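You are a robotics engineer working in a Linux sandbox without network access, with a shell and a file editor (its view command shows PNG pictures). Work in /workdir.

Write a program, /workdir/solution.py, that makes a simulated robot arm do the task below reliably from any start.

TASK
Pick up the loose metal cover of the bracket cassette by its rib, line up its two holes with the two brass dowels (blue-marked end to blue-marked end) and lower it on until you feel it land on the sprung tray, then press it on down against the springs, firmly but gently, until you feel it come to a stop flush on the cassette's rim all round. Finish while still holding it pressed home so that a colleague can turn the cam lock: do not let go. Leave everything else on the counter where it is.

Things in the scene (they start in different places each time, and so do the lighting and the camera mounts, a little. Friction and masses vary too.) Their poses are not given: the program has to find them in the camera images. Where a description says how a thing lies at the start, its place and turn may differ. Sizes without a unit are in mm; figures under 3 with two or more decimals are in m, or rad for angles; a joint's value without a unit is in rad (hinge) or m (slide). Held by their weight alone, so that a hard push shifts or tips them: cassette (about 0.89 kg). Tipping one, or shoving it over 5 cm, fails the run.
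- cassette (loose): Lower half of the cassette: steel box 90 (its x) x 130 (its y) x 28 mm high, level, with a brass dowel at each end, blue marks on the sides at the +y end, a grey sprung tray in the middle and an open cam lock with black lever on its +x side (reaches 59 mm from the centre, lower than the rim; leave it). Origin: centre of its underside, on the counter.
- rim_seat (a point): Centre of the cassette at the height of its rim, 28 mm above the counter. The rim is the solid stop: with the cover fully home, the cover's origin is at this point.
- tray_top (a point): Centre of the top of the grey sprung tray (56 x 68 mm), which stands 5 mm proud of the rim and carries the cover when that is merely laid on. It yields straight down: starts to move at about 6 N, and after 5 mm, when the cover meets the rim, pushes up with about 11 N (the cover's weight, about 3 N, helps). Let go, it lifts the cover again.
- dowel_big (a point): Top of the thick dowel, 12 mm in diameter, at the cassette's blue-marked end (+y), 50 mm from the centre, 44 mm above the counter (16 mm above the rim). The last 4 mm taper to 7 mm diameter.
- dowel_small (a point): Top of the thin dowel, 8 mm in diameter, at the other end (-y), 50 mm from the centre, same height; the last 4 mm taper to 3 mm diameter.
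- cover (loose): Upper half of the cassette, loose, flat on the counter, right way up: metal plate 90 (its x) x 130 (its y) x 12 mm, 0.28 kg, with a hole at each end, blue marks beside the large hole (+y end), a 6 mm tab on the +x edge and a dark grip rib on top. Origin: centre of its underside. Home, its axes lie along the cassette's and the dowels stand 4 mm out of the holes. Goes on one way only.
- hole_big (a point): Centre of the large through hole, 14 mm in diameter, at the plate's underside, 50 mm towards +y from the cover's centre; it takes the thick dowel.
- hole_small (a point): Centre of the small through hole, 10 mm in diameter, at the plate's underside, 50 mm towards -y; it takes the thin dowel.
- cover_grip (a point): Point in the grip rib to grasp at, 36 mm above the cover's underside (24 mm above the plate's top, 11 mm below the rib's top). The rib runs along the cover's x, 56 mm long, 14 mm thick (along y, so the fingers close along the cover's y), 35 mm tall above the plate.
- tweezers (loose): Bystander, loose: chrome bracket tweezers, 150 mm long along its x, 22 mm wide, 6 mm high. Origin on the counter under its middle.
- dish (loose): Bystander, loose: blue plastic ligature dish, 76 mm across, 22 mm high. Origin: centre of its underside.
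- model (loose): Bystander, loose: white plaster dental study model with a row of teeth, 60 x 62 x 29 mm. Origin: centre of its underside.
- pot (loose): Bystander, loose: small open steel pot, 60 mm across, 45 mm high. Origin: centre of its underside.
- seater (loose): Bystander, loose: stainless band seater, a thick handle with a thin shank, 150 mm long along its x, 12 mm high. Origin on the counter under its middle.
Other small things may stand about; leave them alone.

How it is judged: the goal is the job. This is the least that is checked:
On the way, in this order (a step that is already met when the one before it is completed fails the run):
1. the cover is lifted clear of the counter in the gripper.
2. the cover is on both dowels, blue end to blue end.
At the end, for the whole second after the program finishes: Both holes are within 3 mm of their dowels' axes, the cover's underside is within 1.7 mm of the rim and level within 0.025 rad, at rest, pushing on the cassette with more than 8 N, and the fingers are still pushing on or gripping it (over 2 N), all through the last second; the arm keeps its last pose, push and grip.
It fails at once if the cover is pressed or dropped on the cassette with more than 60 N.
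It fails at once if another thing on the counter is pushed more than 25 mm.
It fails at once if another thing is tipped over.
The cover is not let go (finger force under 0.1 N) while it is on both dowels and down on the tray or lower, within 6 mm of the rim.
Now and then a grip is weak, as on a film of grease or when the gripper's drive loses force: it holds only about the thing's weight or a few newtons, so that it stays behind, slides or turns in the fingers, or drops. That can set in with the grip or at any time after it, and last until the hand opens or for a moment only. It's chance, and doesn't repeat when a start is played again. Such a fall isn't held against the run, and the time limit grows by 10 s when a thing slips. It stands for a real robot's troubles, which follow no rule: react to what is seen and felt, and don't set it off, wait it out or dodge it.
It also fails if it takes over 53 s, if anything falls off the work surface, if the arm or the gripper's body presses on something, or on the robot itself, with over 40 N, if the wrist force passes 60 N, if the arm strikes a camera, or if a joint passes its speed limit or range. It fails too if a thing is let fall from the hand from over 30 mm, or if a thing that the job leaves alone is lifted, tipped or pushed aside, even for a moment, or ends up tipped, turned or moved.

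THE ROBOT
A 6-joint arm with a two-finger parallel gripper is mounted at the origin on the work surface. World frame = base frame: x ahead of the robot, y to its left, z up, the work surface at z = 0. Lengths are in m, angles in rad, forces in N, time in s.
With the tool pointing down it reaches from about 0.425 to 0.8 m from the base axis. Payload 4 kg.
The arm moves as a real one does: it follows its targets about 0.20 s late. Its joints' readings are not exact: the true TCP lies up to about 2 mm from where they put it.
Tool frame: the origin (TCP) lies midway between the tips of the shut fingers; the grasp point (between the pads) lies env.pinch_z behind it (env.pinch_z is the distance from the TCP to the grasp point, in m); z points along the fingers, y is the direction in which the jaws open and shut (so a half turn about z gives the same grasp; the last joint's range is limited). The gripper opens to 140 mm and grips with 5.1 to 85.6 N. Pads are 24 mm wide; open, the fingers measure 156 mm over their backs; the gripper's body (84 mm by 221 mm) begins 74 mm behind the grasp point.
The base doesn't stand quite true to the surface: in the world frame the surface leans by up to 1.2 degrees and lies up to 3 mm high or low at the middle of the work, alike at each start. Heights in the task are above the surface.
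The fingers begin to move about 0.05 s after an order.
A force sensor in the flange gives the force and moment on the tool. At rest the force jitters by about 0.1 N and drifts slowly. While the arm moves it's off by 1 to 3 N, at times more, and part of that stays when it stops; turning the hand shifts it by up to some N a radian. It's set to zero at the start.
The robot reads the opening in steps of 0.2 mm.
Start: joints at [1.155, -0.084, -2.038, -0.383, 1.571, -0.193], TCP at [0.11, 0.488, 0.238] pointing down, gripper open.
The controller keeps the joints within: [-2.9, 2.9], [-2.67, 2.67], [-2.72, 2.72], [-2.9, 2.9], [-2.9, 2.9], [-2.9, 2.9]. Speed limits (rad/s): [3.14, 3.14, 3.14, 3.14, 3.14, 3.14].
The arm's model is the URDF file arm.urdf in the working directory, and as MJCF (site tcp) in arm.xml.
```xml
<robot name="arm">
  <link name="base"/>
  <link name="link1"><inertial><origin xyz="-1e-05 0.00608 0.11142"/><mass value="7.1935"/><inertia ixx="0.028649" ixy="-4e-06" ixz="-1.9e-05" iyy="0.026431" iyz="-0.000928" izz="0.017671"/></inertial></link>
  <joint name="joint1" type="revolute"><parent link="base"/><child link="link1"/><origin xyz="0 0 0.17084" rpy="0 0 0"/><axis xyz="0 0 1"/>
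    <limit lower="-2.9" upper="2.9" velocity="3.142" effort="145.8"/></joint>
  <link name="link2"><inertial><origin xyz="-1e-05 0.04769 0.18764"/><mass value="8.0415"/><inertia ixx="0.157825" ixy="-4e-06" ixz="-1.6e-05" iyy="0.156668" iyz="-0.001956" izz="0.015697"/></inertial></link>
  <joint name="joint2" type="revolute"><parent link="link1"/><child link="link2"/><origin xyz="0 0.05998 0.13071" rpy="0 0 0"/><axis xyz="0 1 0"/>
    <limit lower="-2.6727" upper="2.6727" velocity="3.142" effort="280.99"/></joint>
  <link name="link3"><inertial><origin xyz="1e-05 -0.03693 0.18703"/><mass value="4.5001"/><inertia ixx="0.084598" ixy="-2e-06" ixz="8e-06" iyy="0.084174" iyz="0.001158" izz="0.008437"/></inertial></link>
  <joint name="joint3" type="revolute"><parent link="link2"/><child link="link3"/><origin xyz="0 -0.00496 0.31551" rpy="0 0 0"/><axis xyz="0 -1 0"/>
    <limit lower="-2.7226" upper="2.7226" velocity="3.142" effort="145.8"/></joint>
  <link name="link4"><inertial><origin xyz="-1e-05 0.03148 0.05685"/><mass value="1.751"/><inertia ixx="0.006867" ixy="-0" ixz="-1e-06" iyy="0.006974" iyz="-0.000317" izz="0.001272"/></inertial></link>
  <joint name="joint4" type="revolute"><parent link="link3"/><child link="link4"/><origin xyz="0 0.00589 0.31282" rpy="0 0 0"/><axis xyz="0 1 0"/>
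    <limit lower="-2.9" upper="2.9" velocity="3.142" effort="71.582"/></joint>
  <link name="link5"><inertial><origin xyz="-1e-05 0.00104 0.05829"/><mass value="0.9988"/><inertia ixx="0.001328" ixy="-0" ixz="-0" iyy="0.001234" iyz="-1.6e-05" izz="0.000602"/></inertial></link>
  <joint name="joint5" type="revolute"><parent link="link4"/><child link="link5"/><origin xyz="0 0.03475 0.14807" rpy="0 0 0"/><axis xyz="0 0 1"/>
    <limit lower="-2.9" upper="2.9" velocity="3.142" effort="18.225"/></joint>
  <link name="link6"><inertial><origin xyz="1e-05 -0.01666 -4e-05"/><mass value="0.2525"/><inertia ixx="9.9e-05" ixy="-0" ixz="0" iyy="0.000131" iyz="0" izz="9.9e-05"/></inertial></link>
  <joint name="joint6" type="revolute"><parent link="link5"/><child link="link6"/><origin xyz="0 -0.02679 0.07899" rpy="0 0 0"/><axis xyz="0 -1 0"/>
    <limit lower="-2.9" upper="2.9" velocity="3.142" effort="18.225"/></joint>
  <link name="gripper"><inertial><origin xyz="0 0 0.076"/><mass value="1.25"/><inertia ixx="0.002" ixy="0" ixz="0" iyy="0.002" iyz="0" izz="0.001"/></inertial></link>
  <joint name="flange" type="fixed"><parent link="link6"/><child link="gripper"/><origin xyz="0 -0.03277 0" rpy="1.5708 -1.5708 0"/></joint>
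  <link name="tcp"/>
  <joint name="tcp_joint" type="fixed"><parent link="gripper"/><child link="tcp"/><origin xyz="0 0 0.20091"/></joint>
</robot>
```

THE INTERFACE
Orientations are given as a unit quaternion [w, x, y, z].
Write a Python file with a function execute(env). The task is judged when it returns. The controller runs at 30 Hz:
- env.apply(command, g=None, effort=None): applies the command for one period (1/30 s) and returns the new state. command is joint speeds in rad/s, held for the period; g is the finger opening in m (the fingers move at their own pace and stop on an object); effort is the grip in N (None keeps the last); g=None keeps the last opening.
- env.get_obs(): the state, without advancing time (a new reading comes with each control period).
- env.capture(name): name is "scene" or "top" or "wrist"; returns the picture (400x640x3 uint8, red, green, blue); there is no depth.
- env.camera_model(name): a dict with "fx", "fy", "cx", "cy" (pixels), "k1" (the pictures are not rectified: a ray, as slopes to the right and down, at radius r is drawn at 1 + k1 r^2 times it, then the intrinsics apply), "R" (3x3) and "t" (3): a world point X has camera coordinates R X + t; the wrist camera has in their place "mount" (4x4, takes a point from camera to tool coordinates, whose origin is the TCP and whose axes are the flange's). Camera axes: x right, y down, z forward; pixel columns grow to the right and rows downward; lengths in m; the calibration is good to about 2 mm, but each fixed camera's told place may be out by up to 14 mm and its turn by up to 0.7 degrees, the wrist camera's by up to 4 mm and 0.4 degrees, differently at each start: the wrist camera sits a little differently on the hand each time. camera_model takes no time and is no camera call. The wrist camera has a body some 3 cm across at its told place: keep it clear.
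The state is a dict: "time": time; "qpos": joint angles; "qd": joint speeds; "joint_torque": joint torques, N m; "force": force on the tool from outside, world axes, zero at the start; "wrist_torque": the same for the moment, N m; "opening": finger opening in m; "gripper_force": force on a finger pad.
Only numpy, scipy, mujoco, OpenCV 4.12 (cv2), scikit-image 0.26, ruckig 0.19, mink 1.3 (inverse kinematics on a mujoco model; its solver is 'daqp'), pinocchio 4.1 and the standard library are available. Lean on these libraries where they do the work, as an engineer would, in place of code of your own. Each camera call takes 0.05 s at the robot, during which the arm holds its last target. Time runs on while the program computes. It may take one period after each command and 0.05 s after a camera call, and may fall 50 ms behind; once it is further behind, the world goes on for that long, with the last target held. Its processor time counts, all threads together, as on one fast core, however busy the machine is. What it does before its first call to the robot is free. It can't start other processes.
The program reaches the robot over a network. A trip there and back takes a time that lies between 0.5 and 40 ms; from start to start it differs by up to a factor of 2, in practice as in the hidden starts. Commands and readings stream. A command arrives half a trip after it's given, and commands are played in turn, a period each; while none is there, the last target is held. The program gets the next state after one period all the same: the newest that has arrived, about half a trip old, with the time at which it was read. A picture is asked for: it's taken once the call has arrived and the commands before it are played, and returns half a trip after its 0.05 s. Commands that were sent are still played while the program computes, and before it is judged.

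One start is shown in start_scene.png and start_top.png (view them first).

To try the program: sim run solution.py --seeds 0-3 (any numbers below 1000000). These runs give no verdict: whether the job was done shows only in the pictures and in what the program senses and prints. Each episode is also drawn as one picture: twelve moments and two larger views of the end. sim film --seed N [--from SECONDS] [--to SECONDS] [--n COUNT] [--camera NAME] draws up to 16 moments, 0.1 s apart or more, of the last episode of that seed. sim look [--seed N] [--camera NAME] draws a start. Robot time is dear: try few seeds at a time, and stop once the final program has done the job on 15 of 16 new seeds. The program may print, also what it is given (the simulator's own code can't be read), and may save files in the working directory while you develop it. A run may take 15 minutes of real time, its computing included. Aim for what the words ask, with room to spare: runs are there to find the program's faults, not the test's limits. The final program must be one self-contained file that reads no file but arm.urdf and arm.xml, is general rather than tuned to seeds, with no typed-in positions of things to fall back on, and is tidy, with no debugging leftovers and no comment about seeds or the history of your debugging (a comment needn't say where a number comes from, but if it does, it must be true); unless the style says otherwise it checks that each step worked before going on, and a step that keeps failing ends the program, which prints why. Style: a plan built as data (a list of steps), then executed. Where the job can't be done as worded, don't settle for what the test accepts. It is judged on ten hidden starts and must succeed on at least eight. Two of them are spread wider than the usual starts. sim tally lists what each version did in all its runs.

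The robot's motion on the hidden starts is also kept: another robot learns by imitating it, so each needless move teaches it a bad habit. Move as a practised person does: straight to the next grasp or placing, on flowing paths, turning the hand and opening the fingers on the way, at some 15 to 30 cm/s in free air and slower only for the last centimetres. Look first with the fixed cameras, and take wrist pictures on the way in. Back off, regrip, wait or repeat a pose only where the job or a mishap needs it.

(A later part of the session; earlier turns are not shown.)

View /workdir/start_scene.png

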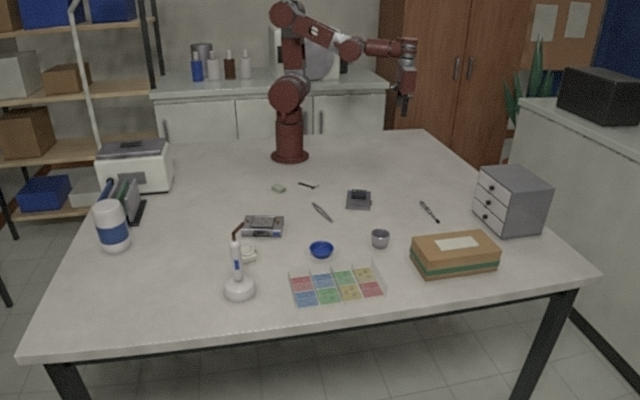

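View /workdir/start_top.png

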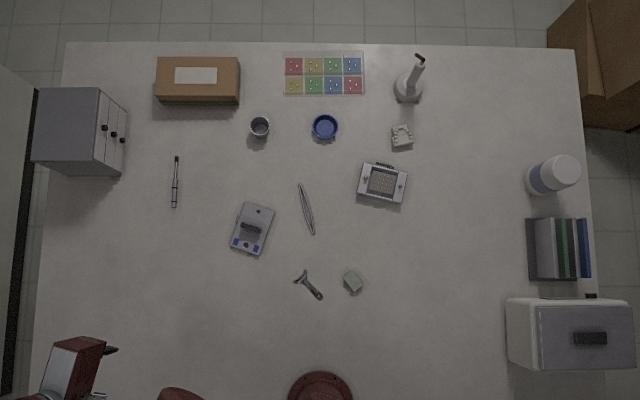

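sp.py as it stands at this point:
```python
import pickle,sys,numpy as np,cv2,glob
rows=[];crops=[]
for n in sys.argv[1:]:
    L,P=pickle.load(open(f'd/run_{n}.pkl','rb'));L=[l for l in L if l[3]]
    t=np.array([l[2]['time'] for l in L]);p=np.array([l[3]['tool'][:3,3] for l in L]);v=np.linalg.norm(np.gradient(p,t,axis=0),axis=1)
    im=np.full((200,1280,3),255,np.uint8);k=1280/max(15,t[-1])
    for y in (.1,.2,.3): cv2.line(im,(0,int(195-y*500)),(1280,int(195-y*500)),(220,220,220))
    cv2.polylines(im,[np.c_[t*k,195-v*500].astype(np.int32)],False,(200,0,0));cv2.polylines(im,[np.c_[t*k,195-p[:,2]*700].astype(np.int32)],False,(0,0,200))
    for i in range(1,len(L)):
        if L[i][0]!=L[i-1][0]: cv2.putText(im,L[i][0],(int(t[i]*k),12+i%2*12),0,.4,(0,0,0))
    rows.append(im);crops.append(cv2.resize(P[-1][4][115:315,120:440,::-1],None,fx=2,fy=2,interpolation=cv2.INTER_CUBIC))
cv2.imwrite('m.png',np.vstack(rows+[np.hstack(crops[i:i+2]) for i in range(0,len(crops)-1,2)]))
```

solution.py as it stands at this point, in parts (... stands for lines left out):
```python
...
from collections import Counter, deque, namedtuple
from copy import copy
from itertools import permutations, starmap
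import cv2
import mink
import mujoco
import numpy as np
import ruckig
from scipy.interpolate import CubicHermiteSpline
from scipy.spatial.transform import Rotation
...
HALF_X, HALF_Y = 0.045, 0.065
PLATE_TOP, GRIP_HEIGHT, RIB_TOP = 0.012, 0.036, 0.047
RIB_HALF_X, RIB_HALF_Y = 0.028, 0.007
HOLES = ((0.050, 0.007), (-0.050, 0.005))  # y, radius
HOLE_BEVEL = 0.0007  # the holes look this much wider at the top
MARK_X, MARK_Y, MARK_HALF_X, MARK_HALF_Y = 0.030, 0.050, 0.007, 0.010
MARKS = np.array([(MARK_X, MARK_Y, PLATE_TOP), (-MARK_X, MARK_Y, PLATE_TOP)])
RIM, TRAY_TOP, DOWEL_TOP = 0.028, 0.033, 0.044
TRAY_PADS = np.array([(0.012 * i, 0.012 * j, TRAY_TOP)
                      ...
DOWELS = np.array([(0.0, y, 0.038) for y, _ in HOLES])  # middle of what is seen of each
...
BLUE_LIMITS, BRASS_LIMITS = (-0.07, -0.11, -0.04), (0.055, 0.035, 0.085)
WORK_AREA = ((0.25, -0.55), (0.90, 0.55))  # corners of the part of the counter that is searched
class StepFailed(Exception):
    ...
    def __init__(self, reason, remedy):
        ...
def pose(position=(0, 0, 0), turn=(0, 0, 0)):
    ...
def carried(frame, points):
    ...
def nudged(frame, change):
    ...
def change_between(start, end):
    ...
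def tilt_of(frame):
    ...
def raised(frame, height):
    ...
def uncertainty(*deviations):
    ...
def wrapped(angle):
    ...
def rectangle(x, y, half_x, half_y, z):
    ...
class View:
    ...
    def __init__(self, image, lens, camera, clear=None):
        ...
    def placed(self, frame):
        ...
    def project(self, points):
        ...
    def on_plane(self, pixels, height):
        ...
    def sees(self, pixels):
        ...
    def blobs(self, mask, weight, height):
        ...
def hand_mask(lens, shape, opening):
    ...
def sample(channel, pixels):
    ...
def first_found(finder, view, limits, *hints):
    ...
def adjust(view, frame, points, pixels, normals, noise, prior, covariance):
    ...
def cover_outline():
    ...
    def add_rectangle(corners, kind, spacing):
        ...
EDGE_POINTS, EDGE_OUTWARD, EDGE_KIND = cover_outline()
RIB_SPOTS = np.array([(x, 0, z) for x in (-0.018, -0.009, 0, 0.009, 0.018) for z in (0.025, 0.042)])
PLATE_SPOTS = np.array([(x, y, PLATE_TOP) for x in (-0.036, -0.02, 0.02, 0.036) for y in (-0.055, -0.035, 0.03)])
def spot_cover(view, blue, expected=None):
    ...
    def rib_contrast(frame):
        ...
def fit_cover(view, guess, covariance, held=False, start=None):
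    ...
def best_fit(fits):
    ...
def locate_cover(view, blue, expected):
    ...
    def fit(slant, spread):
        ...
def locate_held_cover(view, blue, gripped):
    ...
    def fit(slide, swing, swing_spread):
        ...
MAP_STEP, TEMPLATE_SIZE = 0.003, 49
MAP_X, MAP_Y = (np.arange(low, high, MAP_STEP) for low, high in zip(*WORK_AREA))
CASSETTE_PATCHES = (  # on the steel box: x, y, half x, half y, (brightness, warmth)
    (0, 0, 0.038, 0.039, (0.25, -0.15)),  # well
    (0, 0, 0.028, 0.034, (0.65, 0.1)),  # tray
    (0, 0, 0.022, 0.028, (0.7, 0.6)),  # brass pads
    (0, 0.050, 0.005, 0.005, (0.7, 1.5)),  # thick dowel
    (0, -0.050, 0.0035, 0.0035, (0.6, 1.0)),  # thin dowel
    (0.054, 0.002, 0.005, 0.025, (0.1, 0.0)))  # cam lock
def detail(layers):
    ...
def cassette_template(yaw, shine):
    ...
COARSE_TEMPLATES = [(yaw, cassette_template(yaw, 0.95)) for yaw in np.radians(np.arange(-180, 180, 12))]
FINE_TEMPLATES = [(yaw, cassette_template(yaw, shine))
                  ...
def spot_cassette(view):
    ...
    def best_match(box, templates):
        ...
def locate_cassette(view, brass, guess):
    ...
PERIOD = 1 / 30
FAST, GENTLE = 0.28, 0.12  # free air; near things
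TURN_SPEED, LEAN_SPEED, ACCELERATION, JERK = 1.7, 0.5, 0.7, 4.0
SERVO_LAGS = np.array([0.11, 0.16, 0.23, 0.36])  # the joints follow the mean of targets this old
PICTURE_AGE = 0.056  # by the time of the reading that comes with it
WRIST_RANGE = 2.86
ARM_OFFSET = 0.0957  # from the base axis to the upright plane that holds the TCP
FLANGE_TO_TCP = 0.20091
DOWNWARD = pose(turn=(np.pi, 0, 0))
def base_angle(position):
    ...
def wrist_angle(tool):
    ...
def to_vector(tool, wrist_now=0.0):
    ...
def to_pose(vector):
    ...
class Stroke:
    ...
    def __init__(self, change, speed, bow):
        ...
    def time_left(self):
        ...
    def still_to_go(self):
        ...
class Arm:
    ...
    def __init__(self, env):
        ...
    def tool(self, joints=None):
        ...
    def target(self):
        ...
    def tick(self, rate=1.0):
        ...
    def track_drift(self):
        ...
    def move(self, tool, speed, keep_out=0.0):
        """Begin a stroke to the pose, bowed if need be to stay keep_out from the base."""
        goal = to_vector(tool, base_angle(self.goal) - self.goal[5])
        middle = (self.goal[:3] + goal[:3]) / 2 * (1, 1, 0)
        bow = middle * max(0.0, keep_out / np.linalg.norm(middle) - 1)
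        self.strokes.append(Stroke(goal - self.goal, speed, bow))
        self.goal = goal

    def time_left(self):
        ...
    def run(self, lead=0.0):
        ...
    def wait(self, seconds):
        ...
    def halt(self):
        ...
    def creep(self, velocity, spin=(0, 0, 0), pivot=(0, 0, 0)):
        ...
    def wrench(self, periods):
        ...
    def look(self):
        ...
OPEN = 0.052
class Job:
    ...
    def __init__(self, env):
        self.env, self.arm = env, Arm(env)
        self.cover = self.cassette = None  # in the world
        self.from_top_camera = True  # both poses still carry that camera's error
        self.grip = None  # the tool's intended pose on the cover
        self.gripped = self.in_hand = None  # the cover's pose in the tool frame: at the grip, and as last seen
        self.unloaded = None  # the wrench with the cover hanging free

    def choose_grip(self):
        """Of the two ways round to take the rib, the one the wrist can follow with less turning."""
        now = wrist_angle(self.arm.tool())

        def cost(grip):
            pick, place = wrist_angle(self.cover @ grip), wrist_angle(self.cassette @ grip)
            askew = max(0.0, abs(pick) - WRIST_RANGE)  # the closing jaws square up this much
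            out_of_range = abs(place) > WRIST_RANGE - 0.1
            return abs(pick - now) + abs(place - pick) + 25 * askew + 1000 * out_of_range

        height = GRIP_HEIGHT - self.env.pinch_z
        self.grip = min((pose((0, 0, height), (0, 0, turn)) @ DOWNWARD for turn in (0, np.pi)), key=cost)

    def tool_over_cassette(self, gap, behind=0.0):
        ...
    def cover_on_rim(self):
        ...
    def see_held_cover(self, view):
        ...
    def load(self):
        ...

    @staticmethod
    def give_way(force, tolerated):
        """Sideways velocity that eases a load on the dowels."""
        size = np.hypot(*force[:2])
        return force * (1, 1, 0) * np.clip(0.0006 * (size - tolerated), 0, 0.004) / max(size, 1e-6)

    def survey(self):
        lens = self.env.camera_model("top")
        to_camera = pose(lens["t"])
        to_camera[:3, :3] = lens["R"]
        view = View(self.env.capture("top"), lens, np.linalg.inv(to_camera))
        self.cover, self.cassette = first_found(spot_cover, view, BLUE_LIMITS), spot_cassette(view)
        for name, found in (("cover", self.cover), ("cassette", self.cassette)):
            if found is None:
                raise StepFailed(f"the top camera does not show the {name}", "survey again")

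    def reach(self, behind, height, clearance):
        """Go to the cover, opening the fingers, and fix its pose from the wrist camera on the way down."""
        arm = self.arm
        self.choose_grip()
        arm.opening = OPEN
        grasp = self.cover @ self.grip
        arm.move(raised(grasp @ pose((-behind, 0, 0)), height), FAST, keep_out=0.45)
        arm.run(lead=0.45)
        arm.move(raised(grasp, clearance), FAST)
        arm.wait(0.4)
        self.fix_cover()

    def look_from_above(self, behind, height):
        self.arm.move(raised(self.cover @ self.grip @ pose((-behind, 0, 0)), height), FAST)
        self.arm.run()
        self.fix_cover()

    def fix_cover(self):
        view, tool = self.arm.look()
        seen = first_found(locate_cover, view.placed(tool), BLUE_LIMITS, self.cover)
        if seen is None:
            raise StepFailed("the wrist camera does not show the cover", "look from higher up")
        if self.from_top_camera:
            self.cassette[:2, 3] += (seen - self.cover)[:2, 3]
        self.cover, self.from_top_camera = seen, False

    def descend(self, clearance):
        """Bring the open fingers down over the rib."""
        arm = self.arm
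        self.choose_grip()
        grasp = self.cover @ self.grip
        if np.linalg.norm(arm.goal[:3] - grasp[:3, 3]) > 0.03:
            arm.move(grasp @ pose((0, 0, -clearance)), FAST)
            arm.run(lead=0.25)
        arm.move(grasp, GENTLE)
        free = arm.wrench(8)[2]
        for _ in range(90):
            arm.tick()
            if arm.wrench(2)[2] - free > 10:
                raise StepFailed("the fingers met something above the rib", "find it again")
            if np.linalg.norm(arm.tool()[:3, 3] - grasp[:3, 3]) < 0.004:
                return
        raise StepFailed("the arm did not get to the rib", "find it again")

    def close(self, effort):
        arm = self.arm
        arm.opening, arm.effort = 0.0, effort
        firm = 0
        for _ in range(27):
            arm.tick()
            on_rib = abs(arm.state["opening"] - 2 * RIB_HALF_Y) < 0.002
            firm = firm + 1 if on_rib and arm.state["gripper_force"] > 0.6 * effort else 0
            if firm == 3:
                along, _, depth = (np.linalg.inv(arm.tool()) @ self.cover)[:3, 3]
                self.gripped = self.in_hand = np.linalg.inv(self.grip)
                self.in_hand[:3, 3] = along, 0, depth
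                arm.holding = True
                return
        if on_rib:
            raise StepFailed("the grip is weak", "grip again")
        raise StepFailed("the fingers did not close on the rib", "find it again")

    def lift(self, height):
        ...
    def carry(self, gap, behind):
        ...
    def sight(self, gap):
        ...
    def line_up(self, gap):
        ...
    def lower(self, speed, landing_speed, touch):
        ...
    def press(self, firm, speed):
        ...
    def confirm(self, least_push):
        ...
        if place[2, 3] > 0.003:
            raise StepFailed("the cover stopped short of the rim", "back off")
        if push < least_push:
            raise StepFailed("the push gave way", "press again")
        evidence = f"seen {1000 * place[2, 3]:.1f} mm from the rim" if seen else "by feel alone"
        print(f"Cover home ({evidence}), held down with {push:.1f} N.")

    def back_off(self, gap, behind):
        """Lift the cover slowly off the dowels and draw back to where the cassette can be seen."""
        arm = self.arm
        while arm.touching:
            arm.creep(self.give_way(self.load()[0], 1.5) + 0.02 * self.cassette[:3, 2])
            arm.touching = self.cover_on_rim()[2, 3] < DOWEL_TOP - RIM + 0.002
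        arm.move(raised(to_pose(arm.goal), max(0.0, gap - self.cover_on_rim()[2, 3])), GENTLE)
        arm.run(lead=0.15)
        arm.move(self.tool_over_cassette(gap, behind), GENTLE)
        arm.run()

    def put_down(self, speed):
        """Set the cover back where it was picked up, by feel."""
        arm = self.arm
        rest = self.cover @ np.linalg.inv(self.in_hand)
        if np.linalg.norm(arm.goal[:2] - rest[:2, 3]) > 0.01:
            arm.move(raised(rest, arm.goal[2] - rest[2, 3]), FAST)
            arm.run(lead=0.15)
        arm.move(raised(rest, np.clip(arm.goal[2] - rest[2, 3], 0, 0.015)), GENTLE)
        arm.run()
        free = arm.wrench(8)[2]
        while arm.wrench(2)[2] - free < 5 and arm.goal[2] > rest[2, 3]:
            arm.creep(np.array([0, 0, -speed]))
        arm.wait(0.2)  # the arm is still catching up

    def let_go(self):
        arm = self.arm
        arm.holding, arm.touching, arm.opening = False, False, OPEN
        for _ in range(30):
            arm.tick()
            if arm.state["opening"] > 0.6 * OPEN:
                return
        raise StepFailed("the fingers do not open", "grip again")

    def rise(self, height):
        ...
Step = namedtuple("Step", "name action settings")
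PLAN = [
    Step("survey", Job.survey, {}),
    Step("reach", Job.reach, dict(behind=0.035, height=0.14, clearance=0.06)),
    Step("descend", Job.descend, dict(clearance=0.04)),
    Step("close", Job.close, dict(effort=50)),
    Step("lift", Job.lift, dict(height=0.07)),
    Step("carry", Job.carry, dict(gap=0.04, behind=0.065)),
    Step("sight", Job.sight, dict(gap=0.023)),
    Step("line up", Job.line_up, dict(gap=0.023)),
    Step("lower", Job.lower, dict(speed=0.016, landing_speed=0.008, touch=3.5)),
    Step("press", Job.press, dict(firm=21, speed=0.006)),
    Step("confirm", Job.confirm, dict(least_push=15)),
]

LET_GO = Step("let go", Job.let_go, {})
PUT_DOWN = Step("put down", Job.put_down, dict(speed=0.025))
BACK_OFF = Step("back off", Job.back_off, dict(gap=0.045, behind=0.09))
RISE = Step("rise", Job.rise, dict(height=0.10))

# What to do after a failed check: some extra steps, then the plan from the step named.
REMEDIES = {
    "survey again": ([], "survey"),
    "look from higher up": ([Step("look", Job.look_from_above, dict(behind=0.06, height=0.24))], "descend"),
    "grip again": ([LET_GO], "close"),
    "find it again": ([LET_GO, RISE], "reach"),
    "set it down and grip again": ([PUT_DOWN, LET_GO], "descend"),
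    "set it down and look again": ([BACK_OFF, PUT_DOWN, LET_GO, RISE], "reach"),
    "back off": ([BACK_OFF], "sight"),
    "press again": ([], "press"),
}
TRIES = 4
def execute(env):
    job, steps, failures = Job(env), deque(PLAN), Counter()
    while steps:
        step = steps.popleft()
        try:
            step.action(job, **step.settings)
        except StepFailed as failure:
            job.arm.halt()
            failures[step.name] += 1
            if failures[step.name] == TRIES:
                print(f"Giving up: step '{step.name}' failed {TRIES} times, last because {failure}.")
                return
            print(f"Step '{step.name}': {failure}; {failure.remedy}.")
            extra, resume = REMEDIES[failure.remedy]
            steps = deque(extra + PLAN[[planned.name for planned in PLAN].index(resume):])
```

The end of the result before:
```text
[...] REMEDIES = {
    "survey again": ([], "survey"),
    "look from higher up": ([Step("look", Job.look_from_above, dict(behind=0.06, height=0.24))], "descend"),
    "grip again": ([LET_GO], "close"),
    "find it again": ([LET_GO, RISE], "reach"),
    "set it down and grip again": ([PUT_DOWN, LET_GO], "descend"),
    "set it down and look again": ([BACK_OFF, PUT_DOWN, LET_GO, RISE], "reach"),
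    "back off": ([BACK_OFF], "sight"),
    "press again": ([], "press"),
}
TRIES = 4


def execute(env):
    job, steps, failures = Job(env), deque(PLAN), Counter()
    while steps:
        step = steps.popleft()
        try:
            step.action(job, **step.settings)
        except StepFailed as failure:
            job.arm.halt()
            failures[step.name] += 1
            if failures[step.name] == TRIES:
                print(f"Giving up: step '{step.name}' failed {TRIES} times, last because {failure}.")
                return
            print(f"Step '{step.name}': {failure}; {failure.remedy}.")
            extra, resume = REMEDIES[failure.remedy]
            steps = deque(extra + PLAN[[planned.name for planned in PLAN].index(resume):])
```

```bash
cd /workdir; python - <<'E'
exec(open('ed.py').read())
rep("            job.arm.halt()\n","")
rep("deque(extra + PLAN[","deque([STOP] + extra + PLAN[")
rep('LET_GO = Step(','STOP = Step("stop", Job.stop, {})\nLET_GO = Step(')
rep("# What to do after a failed check: some extra steps,","# What to do after a failed check, once the arm has stopped: some extra steps,")
rep("    def back_off(",'''    def stop(self):
        self.arm.halt()

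    def back_off(''')
rep('''        bow = middle * max(0.0, keep_out /''','''        keep_out = min(keep_out, np.hypot(*self.goal[:2]), np.hypot(*goal[:2]))
        bow = middle * max(0.0, keep_out /''')
between("        arm.move(raised(rest, np.clip(","    def let_go",'''        arm.move(raised(rest, np.clip(arm.goal[2] - rest[2, 3], 0, 0.02)), GENTLE)
        arm.run()
        free = arm.wrench(8)[2]
        while arm.goal[2] > rest[2, 3]:
            arm.creep(np.array([0, 0, -speed]))
            if arm.wrench(2)[2] - free > 6:
                arm.move(arm.tool(), GENTLE)
                break
        arm.wait(0.2)  # the arm is still catching up

''')
rep('''                self.gripped = self.in_hand = np.linalg.inv(self.grip)
                self.in_hand[:3, 3] = along, 0, depth
                arm.holding = True
''','''                self.gripped = np.linalg.inv(self.grip)
                self.gripped[:3, 3] = along, 0, depth  # the jaws have centred and squared the rib
                self.in_hand, arm.holding = self.gripped, True
''')
rep('''    def survey(self):
''','''    def survey(self):
        """Find both parts roughly with the top camera."""
''')
rep('''    def close(self, effort):
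''','''    def close(self, effort):
        """Shut the fingers and check that they hold the rib firmly."""
''')
rep('''    def fix_cover(self):
''','''    def fix_cover(self):
        """Measure the loose cover. The top camera errs alike for both parts, so correct the cassette too."""
''')
save()
E
cat > f2.py <<'E'

_f={}
_see=Job.see_held_cover
def FAULT(s,g,e):
    t=s.L[-1][2]['time'] if s.L else 0
    mode=_f.setdefault('mode',{10849:'weak',90926:'blind',93665:'onto'}[int(abs(s.e.camera_model('top')['t']).sum()*1e6)%100000])
    if mode=='weak':
        if s.step=='let go': _f['done']=1
        if 'done' not in _f and s.step in('lift','stop','put down') and (s.step!='lift' or t-s.t0>.2): return g,5.1
    if mode=='blind':
        Job.see_held_cover=_see
        if s.step=='stop': _f['done']=1
        if s.step=='sight' and 'done' not in _f: Job.see_held_cover=lambda a,b: False
    if mode=='onto':
        if 't' not in _f and s.step=='line up' and t-s.t0>.55: _f['t']=t
        if 't' in _f and t-_f['t']<.2: return .02,e
    return g,e
E
cat dev.py f2.py > devf.py; sim run devf.py --seeds 1-3 | grep -v drawn
```

```bash
cd /workdir; sim run dev.py --seeds 20-27 | grep -v -e drawn -e survey -e ' lift ' -e ' carry ' -e printed
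```

```text
seed 1: ran (16.42 s, 0.23 s of it while the program computed)
  peaks (forces smoothed over 0.04 s; joint_speed as a share of its limit): {'wrist_N': 20.55, 'joint_speed': 0.41}
  printed:
    0.00 survey [609.5, -103.6, 0.0, 0.0, 0.0, -90.6] [580.0, 206.0, 0.0, 0.0, 0.0, 24.0]
    3.63 reach [626.2, -122.3, 0.4, 0.4, -2.0, -90.5]
    5.57 lift [-1.0, 0.0, 26.2, 0.0, 0.0, -0.0]
    Step 'lift': the grip went weak; set it down and grip again.
    8.40 lift [-0.9, 0.0, 25.0, 0.0, 0.0, -0.0]
    10.03 carry [596.7, 187.3, 0.0, 0.0, 0.0, 24.0]
    10.45 sight [590.8, 190.8, 0.9, 0.5, -7.3, 26.1] [-0.3, -2.9, 25.9, -1.0, 1.2, -0.2]
    Cover home (seen 0.8 mm from the rim), held down with 21.8 N.
    13.94 confirm [-0.7, -2.9, 25.7, 2.4, 1.5, -0.2] [2.6, -0.7, 0.8, -7.4, 10.3, -0.0]
    after [[-7.06, -0.31, 21.85], [-0.09, 0.33, 0.01]] 50.0
    d/run_10849.pkl
seed 2: ran (46.06 s, 0.23 s of it while the program computed)
  peaks (forces smoothed over 0.04 s; joint_speed as a share of its limit): {'wrist_N': 6.41, 'joint_speed': 0.42}
  printed:
    0.00 survey [563.0, 271.3, 0.0, 0.0, 0.0, -95.1] [520.0, -283.0, 0.0, 0.0, -0.0, -24.0]
    2.67 reach [548.5, 269.3, 0.7, -1.5, -0.2, -94.6]
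    4.90 lift [0.3, 0.0, 25.8, 0.0, 0.0, -0.0]
    7.25 carry [505.5, -285.0, 0.0, 0.0, -0.0, -24.0]
    7.67 sight [505.5, -285.0, 0.0, 0.0, -0.0, -24.0] [0.1, 0.8, 26.4, -3.2, -1.6, 0.0]
    Step 'sight': the cover does not sit square in the fingers; set it down and look again.
    14.91 reach [548.5, 269.0, -0.9, -2.1, 1.5, -94.5]
    16.91 lift [-0.0, 0.0, 24.8, 0.0, 0.0, -0.0]
    19.25 carry [505.5, -285.0, 0.0, 0.0, -0.0, -24.0]
    19.67 sight [505.5, -285.0, 0.0, 0.0, -0.0, -24.0] [-0.3, 0.9, 23.4, 0.3, -0.2, 0.1]
    Step 'sight': the cover does not sit square in the fingers; set it down and look again.
    26.92 reach [550.1, 269.4, 0.2, -2.3, 0.4, -94.4]
    28.88 lift [0.0, 0.0, 25.0, 0.0, 0.0, -0.0]
    31.23 carry [505.5, -285.0, 0.0, 0.0, -0.0, -24.0]
    31.63 sight [505.5, -285.0, 0.0, 0.0, -0.0, -24.0] [-0.3, 0.8, 24.7, -1.6, -0.6, 0.2]
    Step 'sight': the cover does not sit square in the fingers; set it down and look again.
    38.88 reach [550.6, 269.5, 0.7, -1.6, -0.4, -94.4]
    40.85 lift [0.0, 0.0, 25.0, 0.0, 0.0, -0.0]
    43.20 carry [505.5, -285.0, 0.0, 0.0, -0.0, -24.0]
    43.61 sight [505.5, -285.0, 0.0, 0.0, -0.0, -24.0] [-0.3, 0.8, 25.5, -3.0, -0.4, 0.0]
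    Giving up: step 'sight' failed 4 times, last because the cover does not sit square in the fingers.
    d/run_90926.pkl
seed 3: ran (13.12 s, 0.22 s of it while the program computed)
  peaks (forces smoothed over 0.04 s; joint_speed as a share of its limit): {'wrist_N': 19.95, 'joint_speed': 0.32}
  printed:
    0.00 survey [562.5, -196.4, 0.0, 0.0, 0.0, 41.2] [562.0, 164.0, 0.0, 0.0, 0.0, 6.0]
    4.07 reach [561.5, -187.3, -1.1, 0.2, -1.0, 41.7]
    6.07 lift [-0.6, 0.0, 25.9, 0.0, 0.0, -0.0]
    7.78 carry [561.1, 173.1, 0.0, 0.0, 0.0, 6.0]
    8.20 sight [561.3, 170.8, 2.4, -2.2, -2.8, 5.0] [0.3, 0.1, 25.2, -5.7, -1.3, -0.3]
    Cover home (seen 0.0 mm from the rim), held down with 20.8 N.
    10.67 confirm [0.5, 0.1, 42.3, -4.9, -2.3, -0.3] [4.2, 0.3, 0.0, -10.1, 0.1, -0.0]
    after [[-6.68, -1.28, 21.17], [0.04, 0.06, 0.01]] 50.0
    d/run_93665.pkl
3 run
```

```text
seed 20: ran (15.14 s, 0.23 s of it while the program computed)
  peaks (forces smoothed over 0.04 s; joint_speed as a share of its limit): {'wrist_N': 23.02, 'joint_speed': 0.46}
    4.34 reach [516.5, -268.7, -1.8, -0.3, -0.8, 151.5]
    9.30 sight [430.8, 130.8, 1.8, -4.1, -3.6, 1.6] [0.9, 0.2, 25.5, -4.5, -2.2, -0.0]
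    Cover home (seen -0.2 mm from the rim), held down with 24.3 N.
    12.68 confirm [0.8, 0.3, 25.4, -1.0, -2.3, -0.1] [2.7, 0.0, -0.2, -11.1, 4.2, 0.1]
    after [[-7.85, -0.32, 24.99], [-0.01, 0.11, -0.01]] 50.0
    d/run_95346.pkl
seed 21: ran (18.27 s, 0.23 s of it while the program computed)
  peaks (forces smoothed over 0.04 s; joint_speed as a share of its limit): {'wrist_N': 19.29, 'joint_speed': 0.45}
    2.88 reach [529.4, 323.6, 2.5, -0.8, -1.3, -113.0]
    Step 'carry': the cover slipped out of the fingers; find it again.
    6.69 reach [525.6, 322.5, 1.6, 0.1, -0.2, -112.9]
    11.66 sight [605.6, -302.5, -1.5, 0.4, 1.3, -23.2] [0.3, 0.2, 25.0, -4.3, -0.8, -0.1]
    Cover home (seen -0.4 mm from the rim), held down with 20.9 N.
    15.81 confirm [0.2, 0.3, 24.6, -1.6, -1.0, -0.1] [4.2, -0.3, -0.4, -12.4, -0.8, 0.0]
    after [[-4.25, 2.52, 21.28], [0.1, 0.23, -0.01]] 50.0
    d/run_4786.pkl
seed 22: ran (15.93 s, 0.22 s of it while the program computed)
  peaks (forces smoothed over 0.04 s; joint_speed as a share of its limit): {'wrist_N': 19.09, 'joint_speed': 0.32}
    4.50 reach [557.5, -343.1, -4.2, -1.1, -1.4, -176.9]
    9.67 sight [582.4, 302.2, 0.3, -3.0, -5.6, 9.3] [1.1, 0.9, 26.8, -5.7, -1.4, -0.4]
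    Cover home (seen -0.1 mm from the rim), held down with 20.8 N.
    13.47 confirm [0.9, 0.9, 26.6, -4.6, -3.6, -0.4] [3.4, 0.3, -0.1, -12.7, 3.9, -0.1]
    after [[-6.58, -2.29, 21.01], [-0.1, 0.2, 0.03]] 50.0
    d/run_72776.pkl
seed 23: ran (14.32 s, 0.23 s of it while the program computed)
  peaks (forces smoothed over 0.04 s; joint_speed as a share of its limit): {'wrist_N': 17.84, 'joint_speed': 0.58}
    3.23 reach [545.1, 278.9, 4.9, 0.8, -0.4, -156.1]
    7.72 sight [673.8, -186.8, 1.3, 1.1, -5.1, -21.9] [1.4, 0.5, 27.2, -2.5, 0.7, -0.3]
    Cover home (seen -0.0 mm from the rim), held down with 20.5 N.
    11.84 confirm [1.4, 0.6, 27.1, -2.9, -1.9, -0.4] [4.5, -0.1, -0.0, -15.3, 4.7, 0.1]
    after [[-4.35, 1.74, 20.77], [0.05, 0.05, -0.0]] 49.9
    d/run_79129.pkl
seed 24: ran (17.26 s, 0.22 s of it while the program computed)
  peaks (forces smoothed over 0.04 s; joint_speed as a share of its limit): {'wrist_N': 20.93, 'joint_speed': 0.54}
    4.30 reach [590.5, -275.3, -3.2, -1.6, -0.0, -125.9]
    11.10 sight [477.4, 279.0, 0.6, -5.9, -0.2, 0.8] [6.3, -3.1, 26.3, -5.0, -1.7, -0.3]
    Cover home (seen -0.6 mm from the rim), held down with 22.1 N.
    14.78 confirm [6.3, -3.0, 26.2, -5.3, -2.1, -0.3] [3.1, 1.0, -0.6, -9.9, -2.4, -0.1]
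    after [[-5.87, -1.4, 22.54], [-0.26, 0.15, -0.01]] 50.0
    d/run_93929.pkl
seed 25: ran (13.54 s, 0.23 s of it while the program computed)
  peaks (forces smoothed over 0.04 s; joint_speed as a share of its limit): {'wrist_N': 18.89, 'joint_speed': 0.4}
    2.68 reach [493.1, 137.3, 1.2, -2.0, -1.1, 152.8]
    7.28 sight [444.1, -330.6, -3.0, 2.0, 1.8, -7.1] [-1.6, -2.7, 27.1, -2.4, 4.9, 179.7]
    Cover home (seen -0.1 mm from the rim), held down with 20.0 N.
    11.07 confirm [-1.6, -2.5, 27.1, -4.1, 5.0, 179.6] [2.8, -2.4, -0.1, -3.5, 0.9, 0.1]
    after [[-3.55, 3.58, 20.35], [0.08, 0.09, 0.02]] 50.0
    d/run_75331.pkl
seed 26: ran (15.74 s, 0.23 s of it while the program computed)
  peaks (forces smoothed over 0.04 s; joint_speed as a share of its limit): {'wrist_N': 18.35, 'joint_speed': 0.45}
    2.82 reach [524.7, 106.2, 0.7, -0.4, -1.1, 164.0]
    Step 'lift': the grip went weak; set it down and grip again.
    9.20 sight [608.5, -272.1, -1.9, -5.2, 2.7, 12.2] [-4.7, -1.0, 26.3, -5.4, 3.4, -179.6]
    Cover home (seen 0.3 mm from the rim), held down with 20.0 N.
    13.28 confirm [-4.6, -0.9, 26.2, -7.1, 2.7, -179.6] [2.4, -2.4, 0.3, 1.7, -1.1, 0.0]
    after [[-6.01, 3.65, 20.81], [0.09, 0.08, -0.0]] 50.0
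    d/run_91635.pkl
seed 27: ran (14.89 s, 0.23 s of it while the program computed)
  peaks (forces smoothed over 0.04 s; joint_speed as a share of its limit): {'wrist_N': 19.95, 'joint_speed': 0.47}
    4.34 reach [600.3, -262.3, -3.1, -2.1, 1.6, 75.3]
    8.79 sight [515.9, 137.4, -0.8, -1.1, 0.3, -9.6] [1.0, 2.8, 29.1, -7.5, -2.0, -0.4]
    Cover home (seen -0.5 mm from the rim), held down with 22.1 N.
    12.44 confirm [0.7, 2.8, 28.9, -5.5, -2.1, -0.3] [2.8, 0.9, -0.5, -7.0, -2.3, -0.1]
    after [[-5.66, -0.74, 22.53], [0.11, 0.16, 0.02]] 50.0
    d/run_84285.pkl
8 run
```

```bash
cd /workdir; python -c "
import pickle,numpy as np
for n in (93929,91635):
  L,P=pickle.load(open(f'd/run_{n}.pkl','rb'));print([(l[0],round(l[2]['time'],1),round(float(l[2]['qpos'][5]),2)) for l in L[::20]])"; python sp.py 93929 91635 4786 95346 72776 79129
```

View /workdir/m.png

```text
[('reach', 0.3, -0.19), ('reach', 1.0, -0.3), ('reach', 1.6, -0.66), ('reach', 2.3, -0.99), ('reach', 3.0, -1.26), ('reach', 3.6, -1.45), ('descend', 4.4, -1.55), ('descend', 5.1, -1.07), ('descend', 5.7, 0.05), ('descend', 6.4, 1.17), ('descend', 7.1, 1.61), ('lift', 7.7, 1.61), ('carry', 8.5, 1.61), ('carry', 9.2, 1.32), ('carry', 9.8, 0.9), ('carry', 10.5, 0.57), ('line up', 11.2, 0.39), ('lower', 11.9, 0.35), ('lower', 12.6, 0.34), ('lower', 13.2, 0.35), ('press', 13.9, 0.34), ('press', 14.6, 0.35), ('after', 15.3, 0.35)]
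[('reach', 0.3, -0.19), ('reach', 1.0, -0.13), ('reach', 1.7, 0.04), ('reach', 2.3, 0.23), ('descend', 3.1, 0.33), ('descend', 3.8, 0.3), ('lift', 4.4, 0.3), ('put down', 5.1, 0.3), ('let go', 5.8, 0.3), ('lift', 6.4, 0.3), ('carry', 7.2, 0.31), ('carry', 7.8, 0.85), ('carry', 8.5, 1.76), ('line up', 9.2, 2.41), ('line up', 9.9, 2.36), ('lower', 10.6, 2.35), ('lower', 11.2, 2.35), ('press', 11.9, 2.35), ('press', 12.6, 2.35), ('after', 13.3, 2.35), ('after', 14.0, 2.35)]
```

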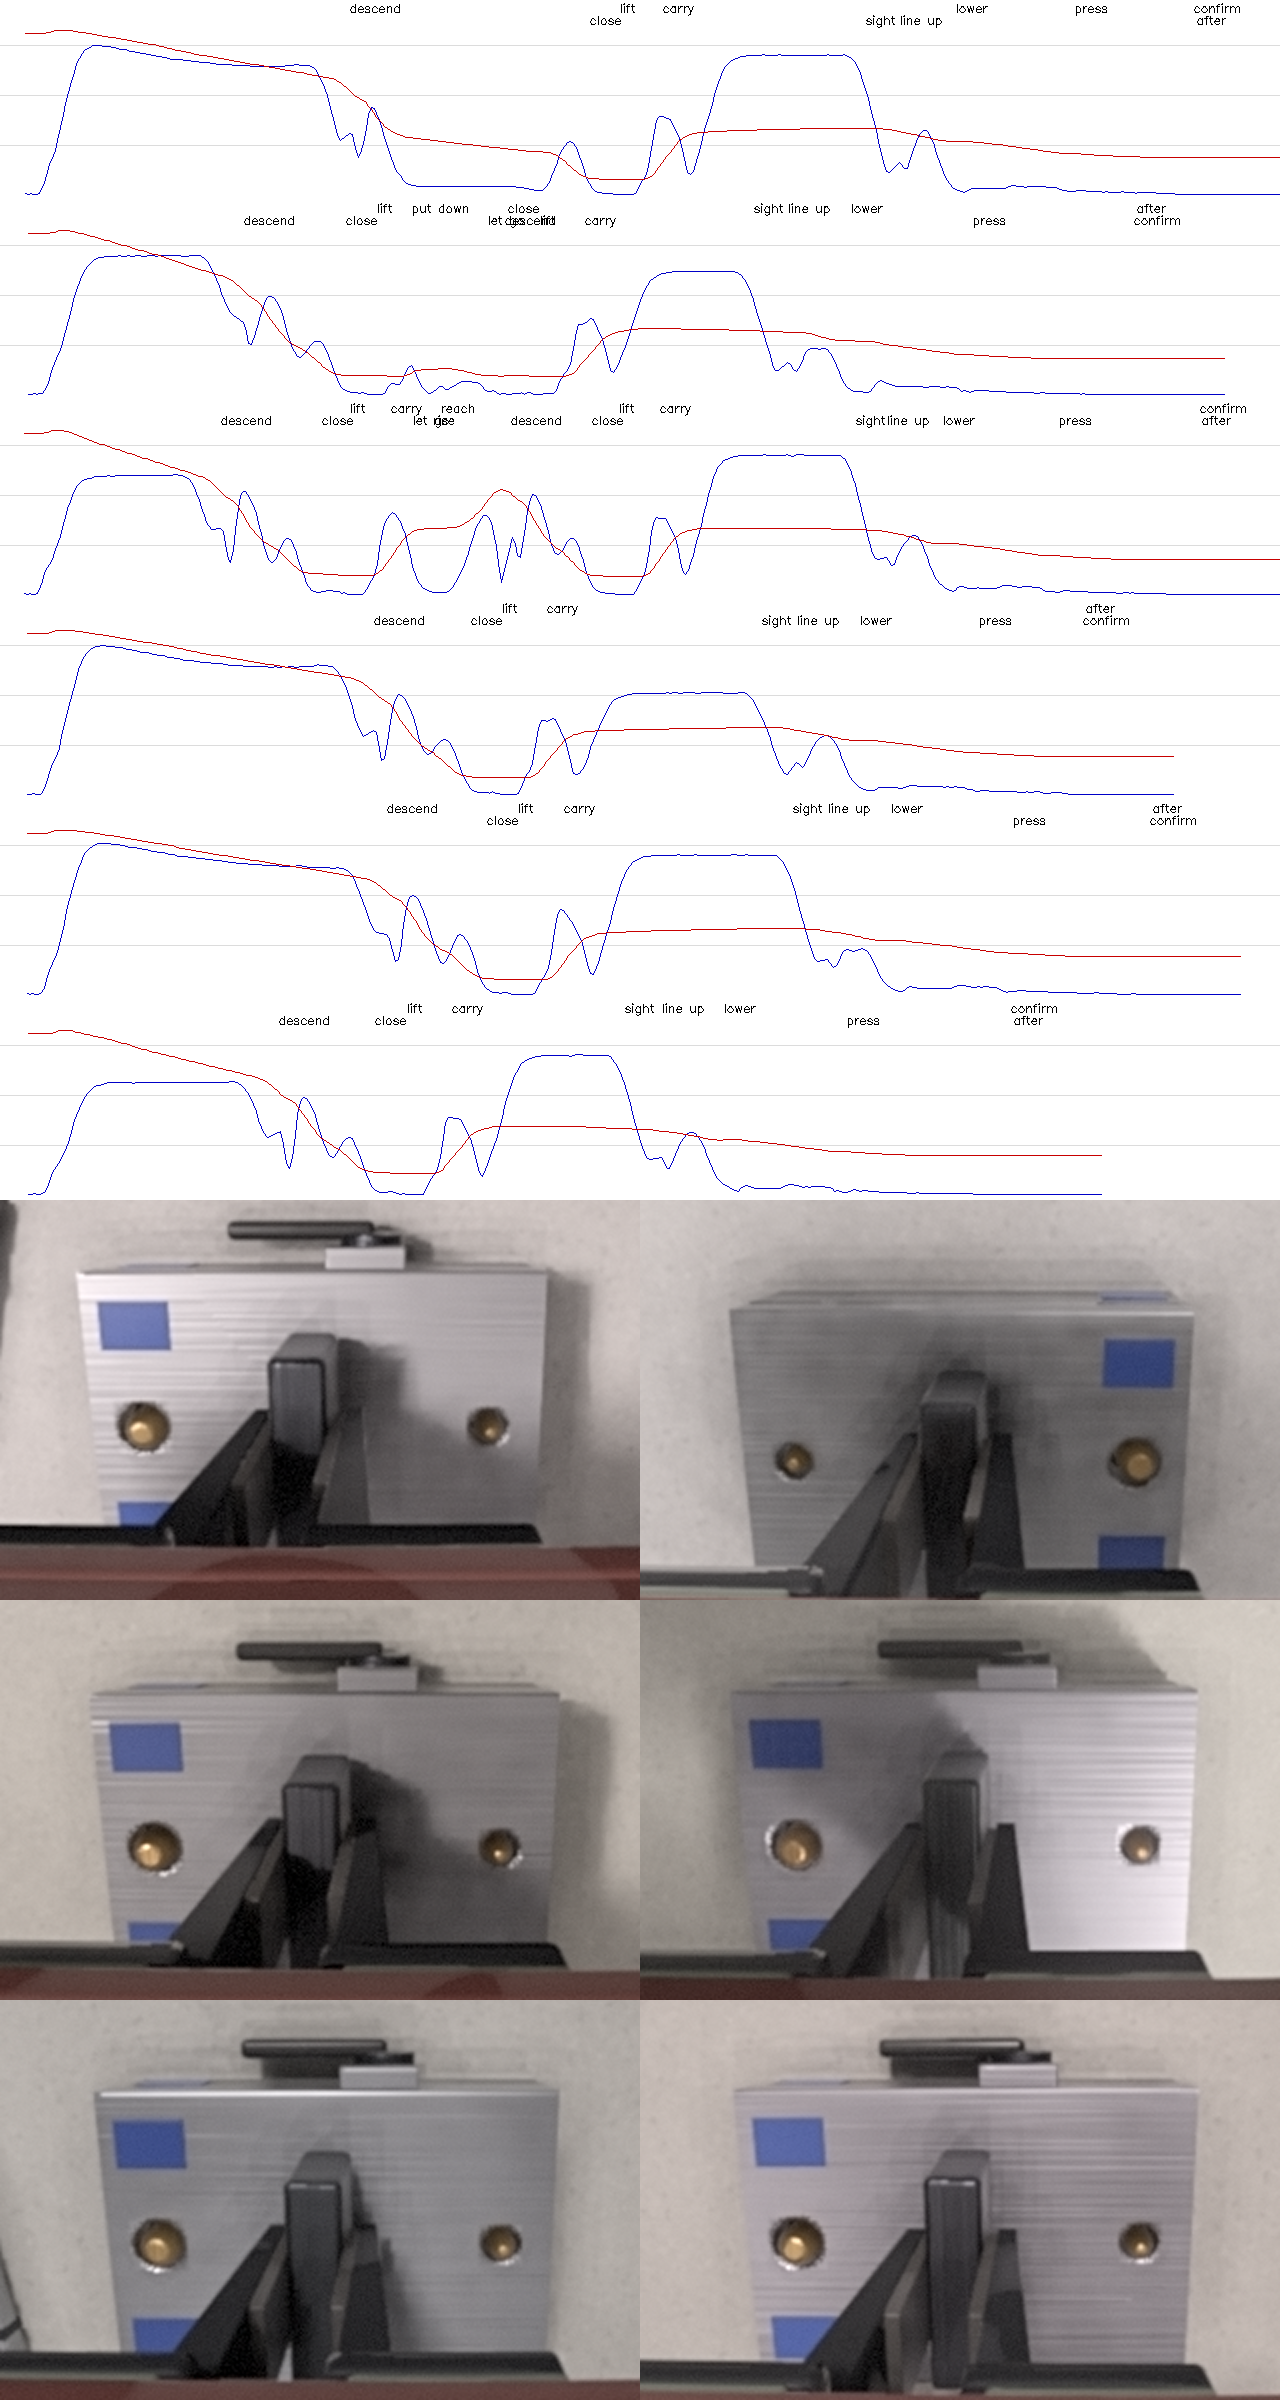

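```bash
cd /workdir; python - <<'E'
exec(open('ed.py').read())
rep("    def choose_grip(self):","    def choose_grip(self, margin):")
rep("WRIST_RANGE - 0.1\n","WRIST_RANGE - margin\n")
rep("        self.choose_grip()\n        arm.opening","        self.choose_grip(margin=0.14)\n        arm.opening")
rep("        self.choose_grip()\n        grasp","        self.choose_grip(margin=0.04)  # smaller, so that a slight correction does not reverse the choice\n        grasp")
save()
E
awk 'length>120' solution.py; sim run solution.py --seeds 1000-1007 | grep -v printed
```

```text
seed 1000: ran (14.04 s, 0.19 s of it while the program computed)
  peaks (forces smoothed over 0.04 s; joint_speed as a share of its limit): {'wrist_N': 19.38, 'joint_speed': 0.25}
    Cover home (seen 0.2 mm from the rim), held down with 21.0 N.
seed 1001: ran (12.1 s, 0.17 s of it while the program computed)
  peaks (forces smoothed over 0.04 s; joint_speed as a share of its limit): {'wrist_N': 19.01, 'joint_speed': 0.63}
    Cover home (seen 0.6 mm from the rim), held down with 21.1 N.
seed 1002: ran (13.51 s, 0.19 s of it while the program computed)
  peaks (forces smoothed over 0.04 s; joint_speed as a share of its limit): {'wrist_N': 19.13, 'joint_speed': 0.19}
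    Cover home (seen 0.1 mm from the rim), held down with 21.1 N.
seed 1003: ran (12.18 s, 0.19 s of it while the program computed)
  peaks (forces smoothed over 0.04 s; joint_speed as a share of its limit): {'wrist_N': 19.24, 'joint_speed': 0.39}
    Cover home (seen 0.1 mm from the rim), held down with 21.7 N.
seed 1004: ran (12.27 s, 0.17 s of it while the program computed)
  peaks (forces smoothed over 0.04 s; joint_speed as a share of its limit): {'wrist_N': 20.98, 'joint_speed': 0.2}
    Cover home (seen 0.2 mm from the rim), held down with 22.8 N.
seed 1005: ran (11.3 s, 0.17 s of it while the program computed)
  peaks (forces smoothed over 0.04 s; joint_speed as a share of its limit): {'wrist_N': 21.85, 'joint_speed': 0.53}
    Cover home (seen -0.6 mm from the rim), held down with 23.3 N.
seed 1006: ran (14.11 s, 0.17 s of it while the program computed)
  peaks (forces smoothed over 0.04 s; joint_speed as a share of its limit): {'wrist_N': 19.36, 'joint_speed': 0.45}
    Cover home (seen -0.1 mm from the rim), held down with 20.8 N.
seed 1007: ran (13.77 s, 0.18 s of it while the program computed)
  peaks (forces smoothed over 0.04 s; joint_speed as a share of its limit): {'wrist_N': 19.81, 'joint_speed': 0.27}
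    Cover home (seen -0.0 mm from the rim), held down with 21.4 N.
seed 1000 drawn, picture: /workdir/pics/film_52_1000.png
seed 1001 drawn, picture: /workdir/pics/film_52_1001.png
seed 1002 drawn, picture: /workdir/pics/film_52_1002.png
seed 1003 drawn, picture: /workdir/pics/film_52_1003.png
seed 1004 drawn, picture: /workdir/pics/film_52_1004.png
seed 1005 drawn, picture: /workdir/pics/film_52_1005.png
seed 1006 drawn, picture: /workdir/pics/film_52_1006.png
seed 1007 drawn, picture: /workdir/pics/film_52_1007.png
8 run
```

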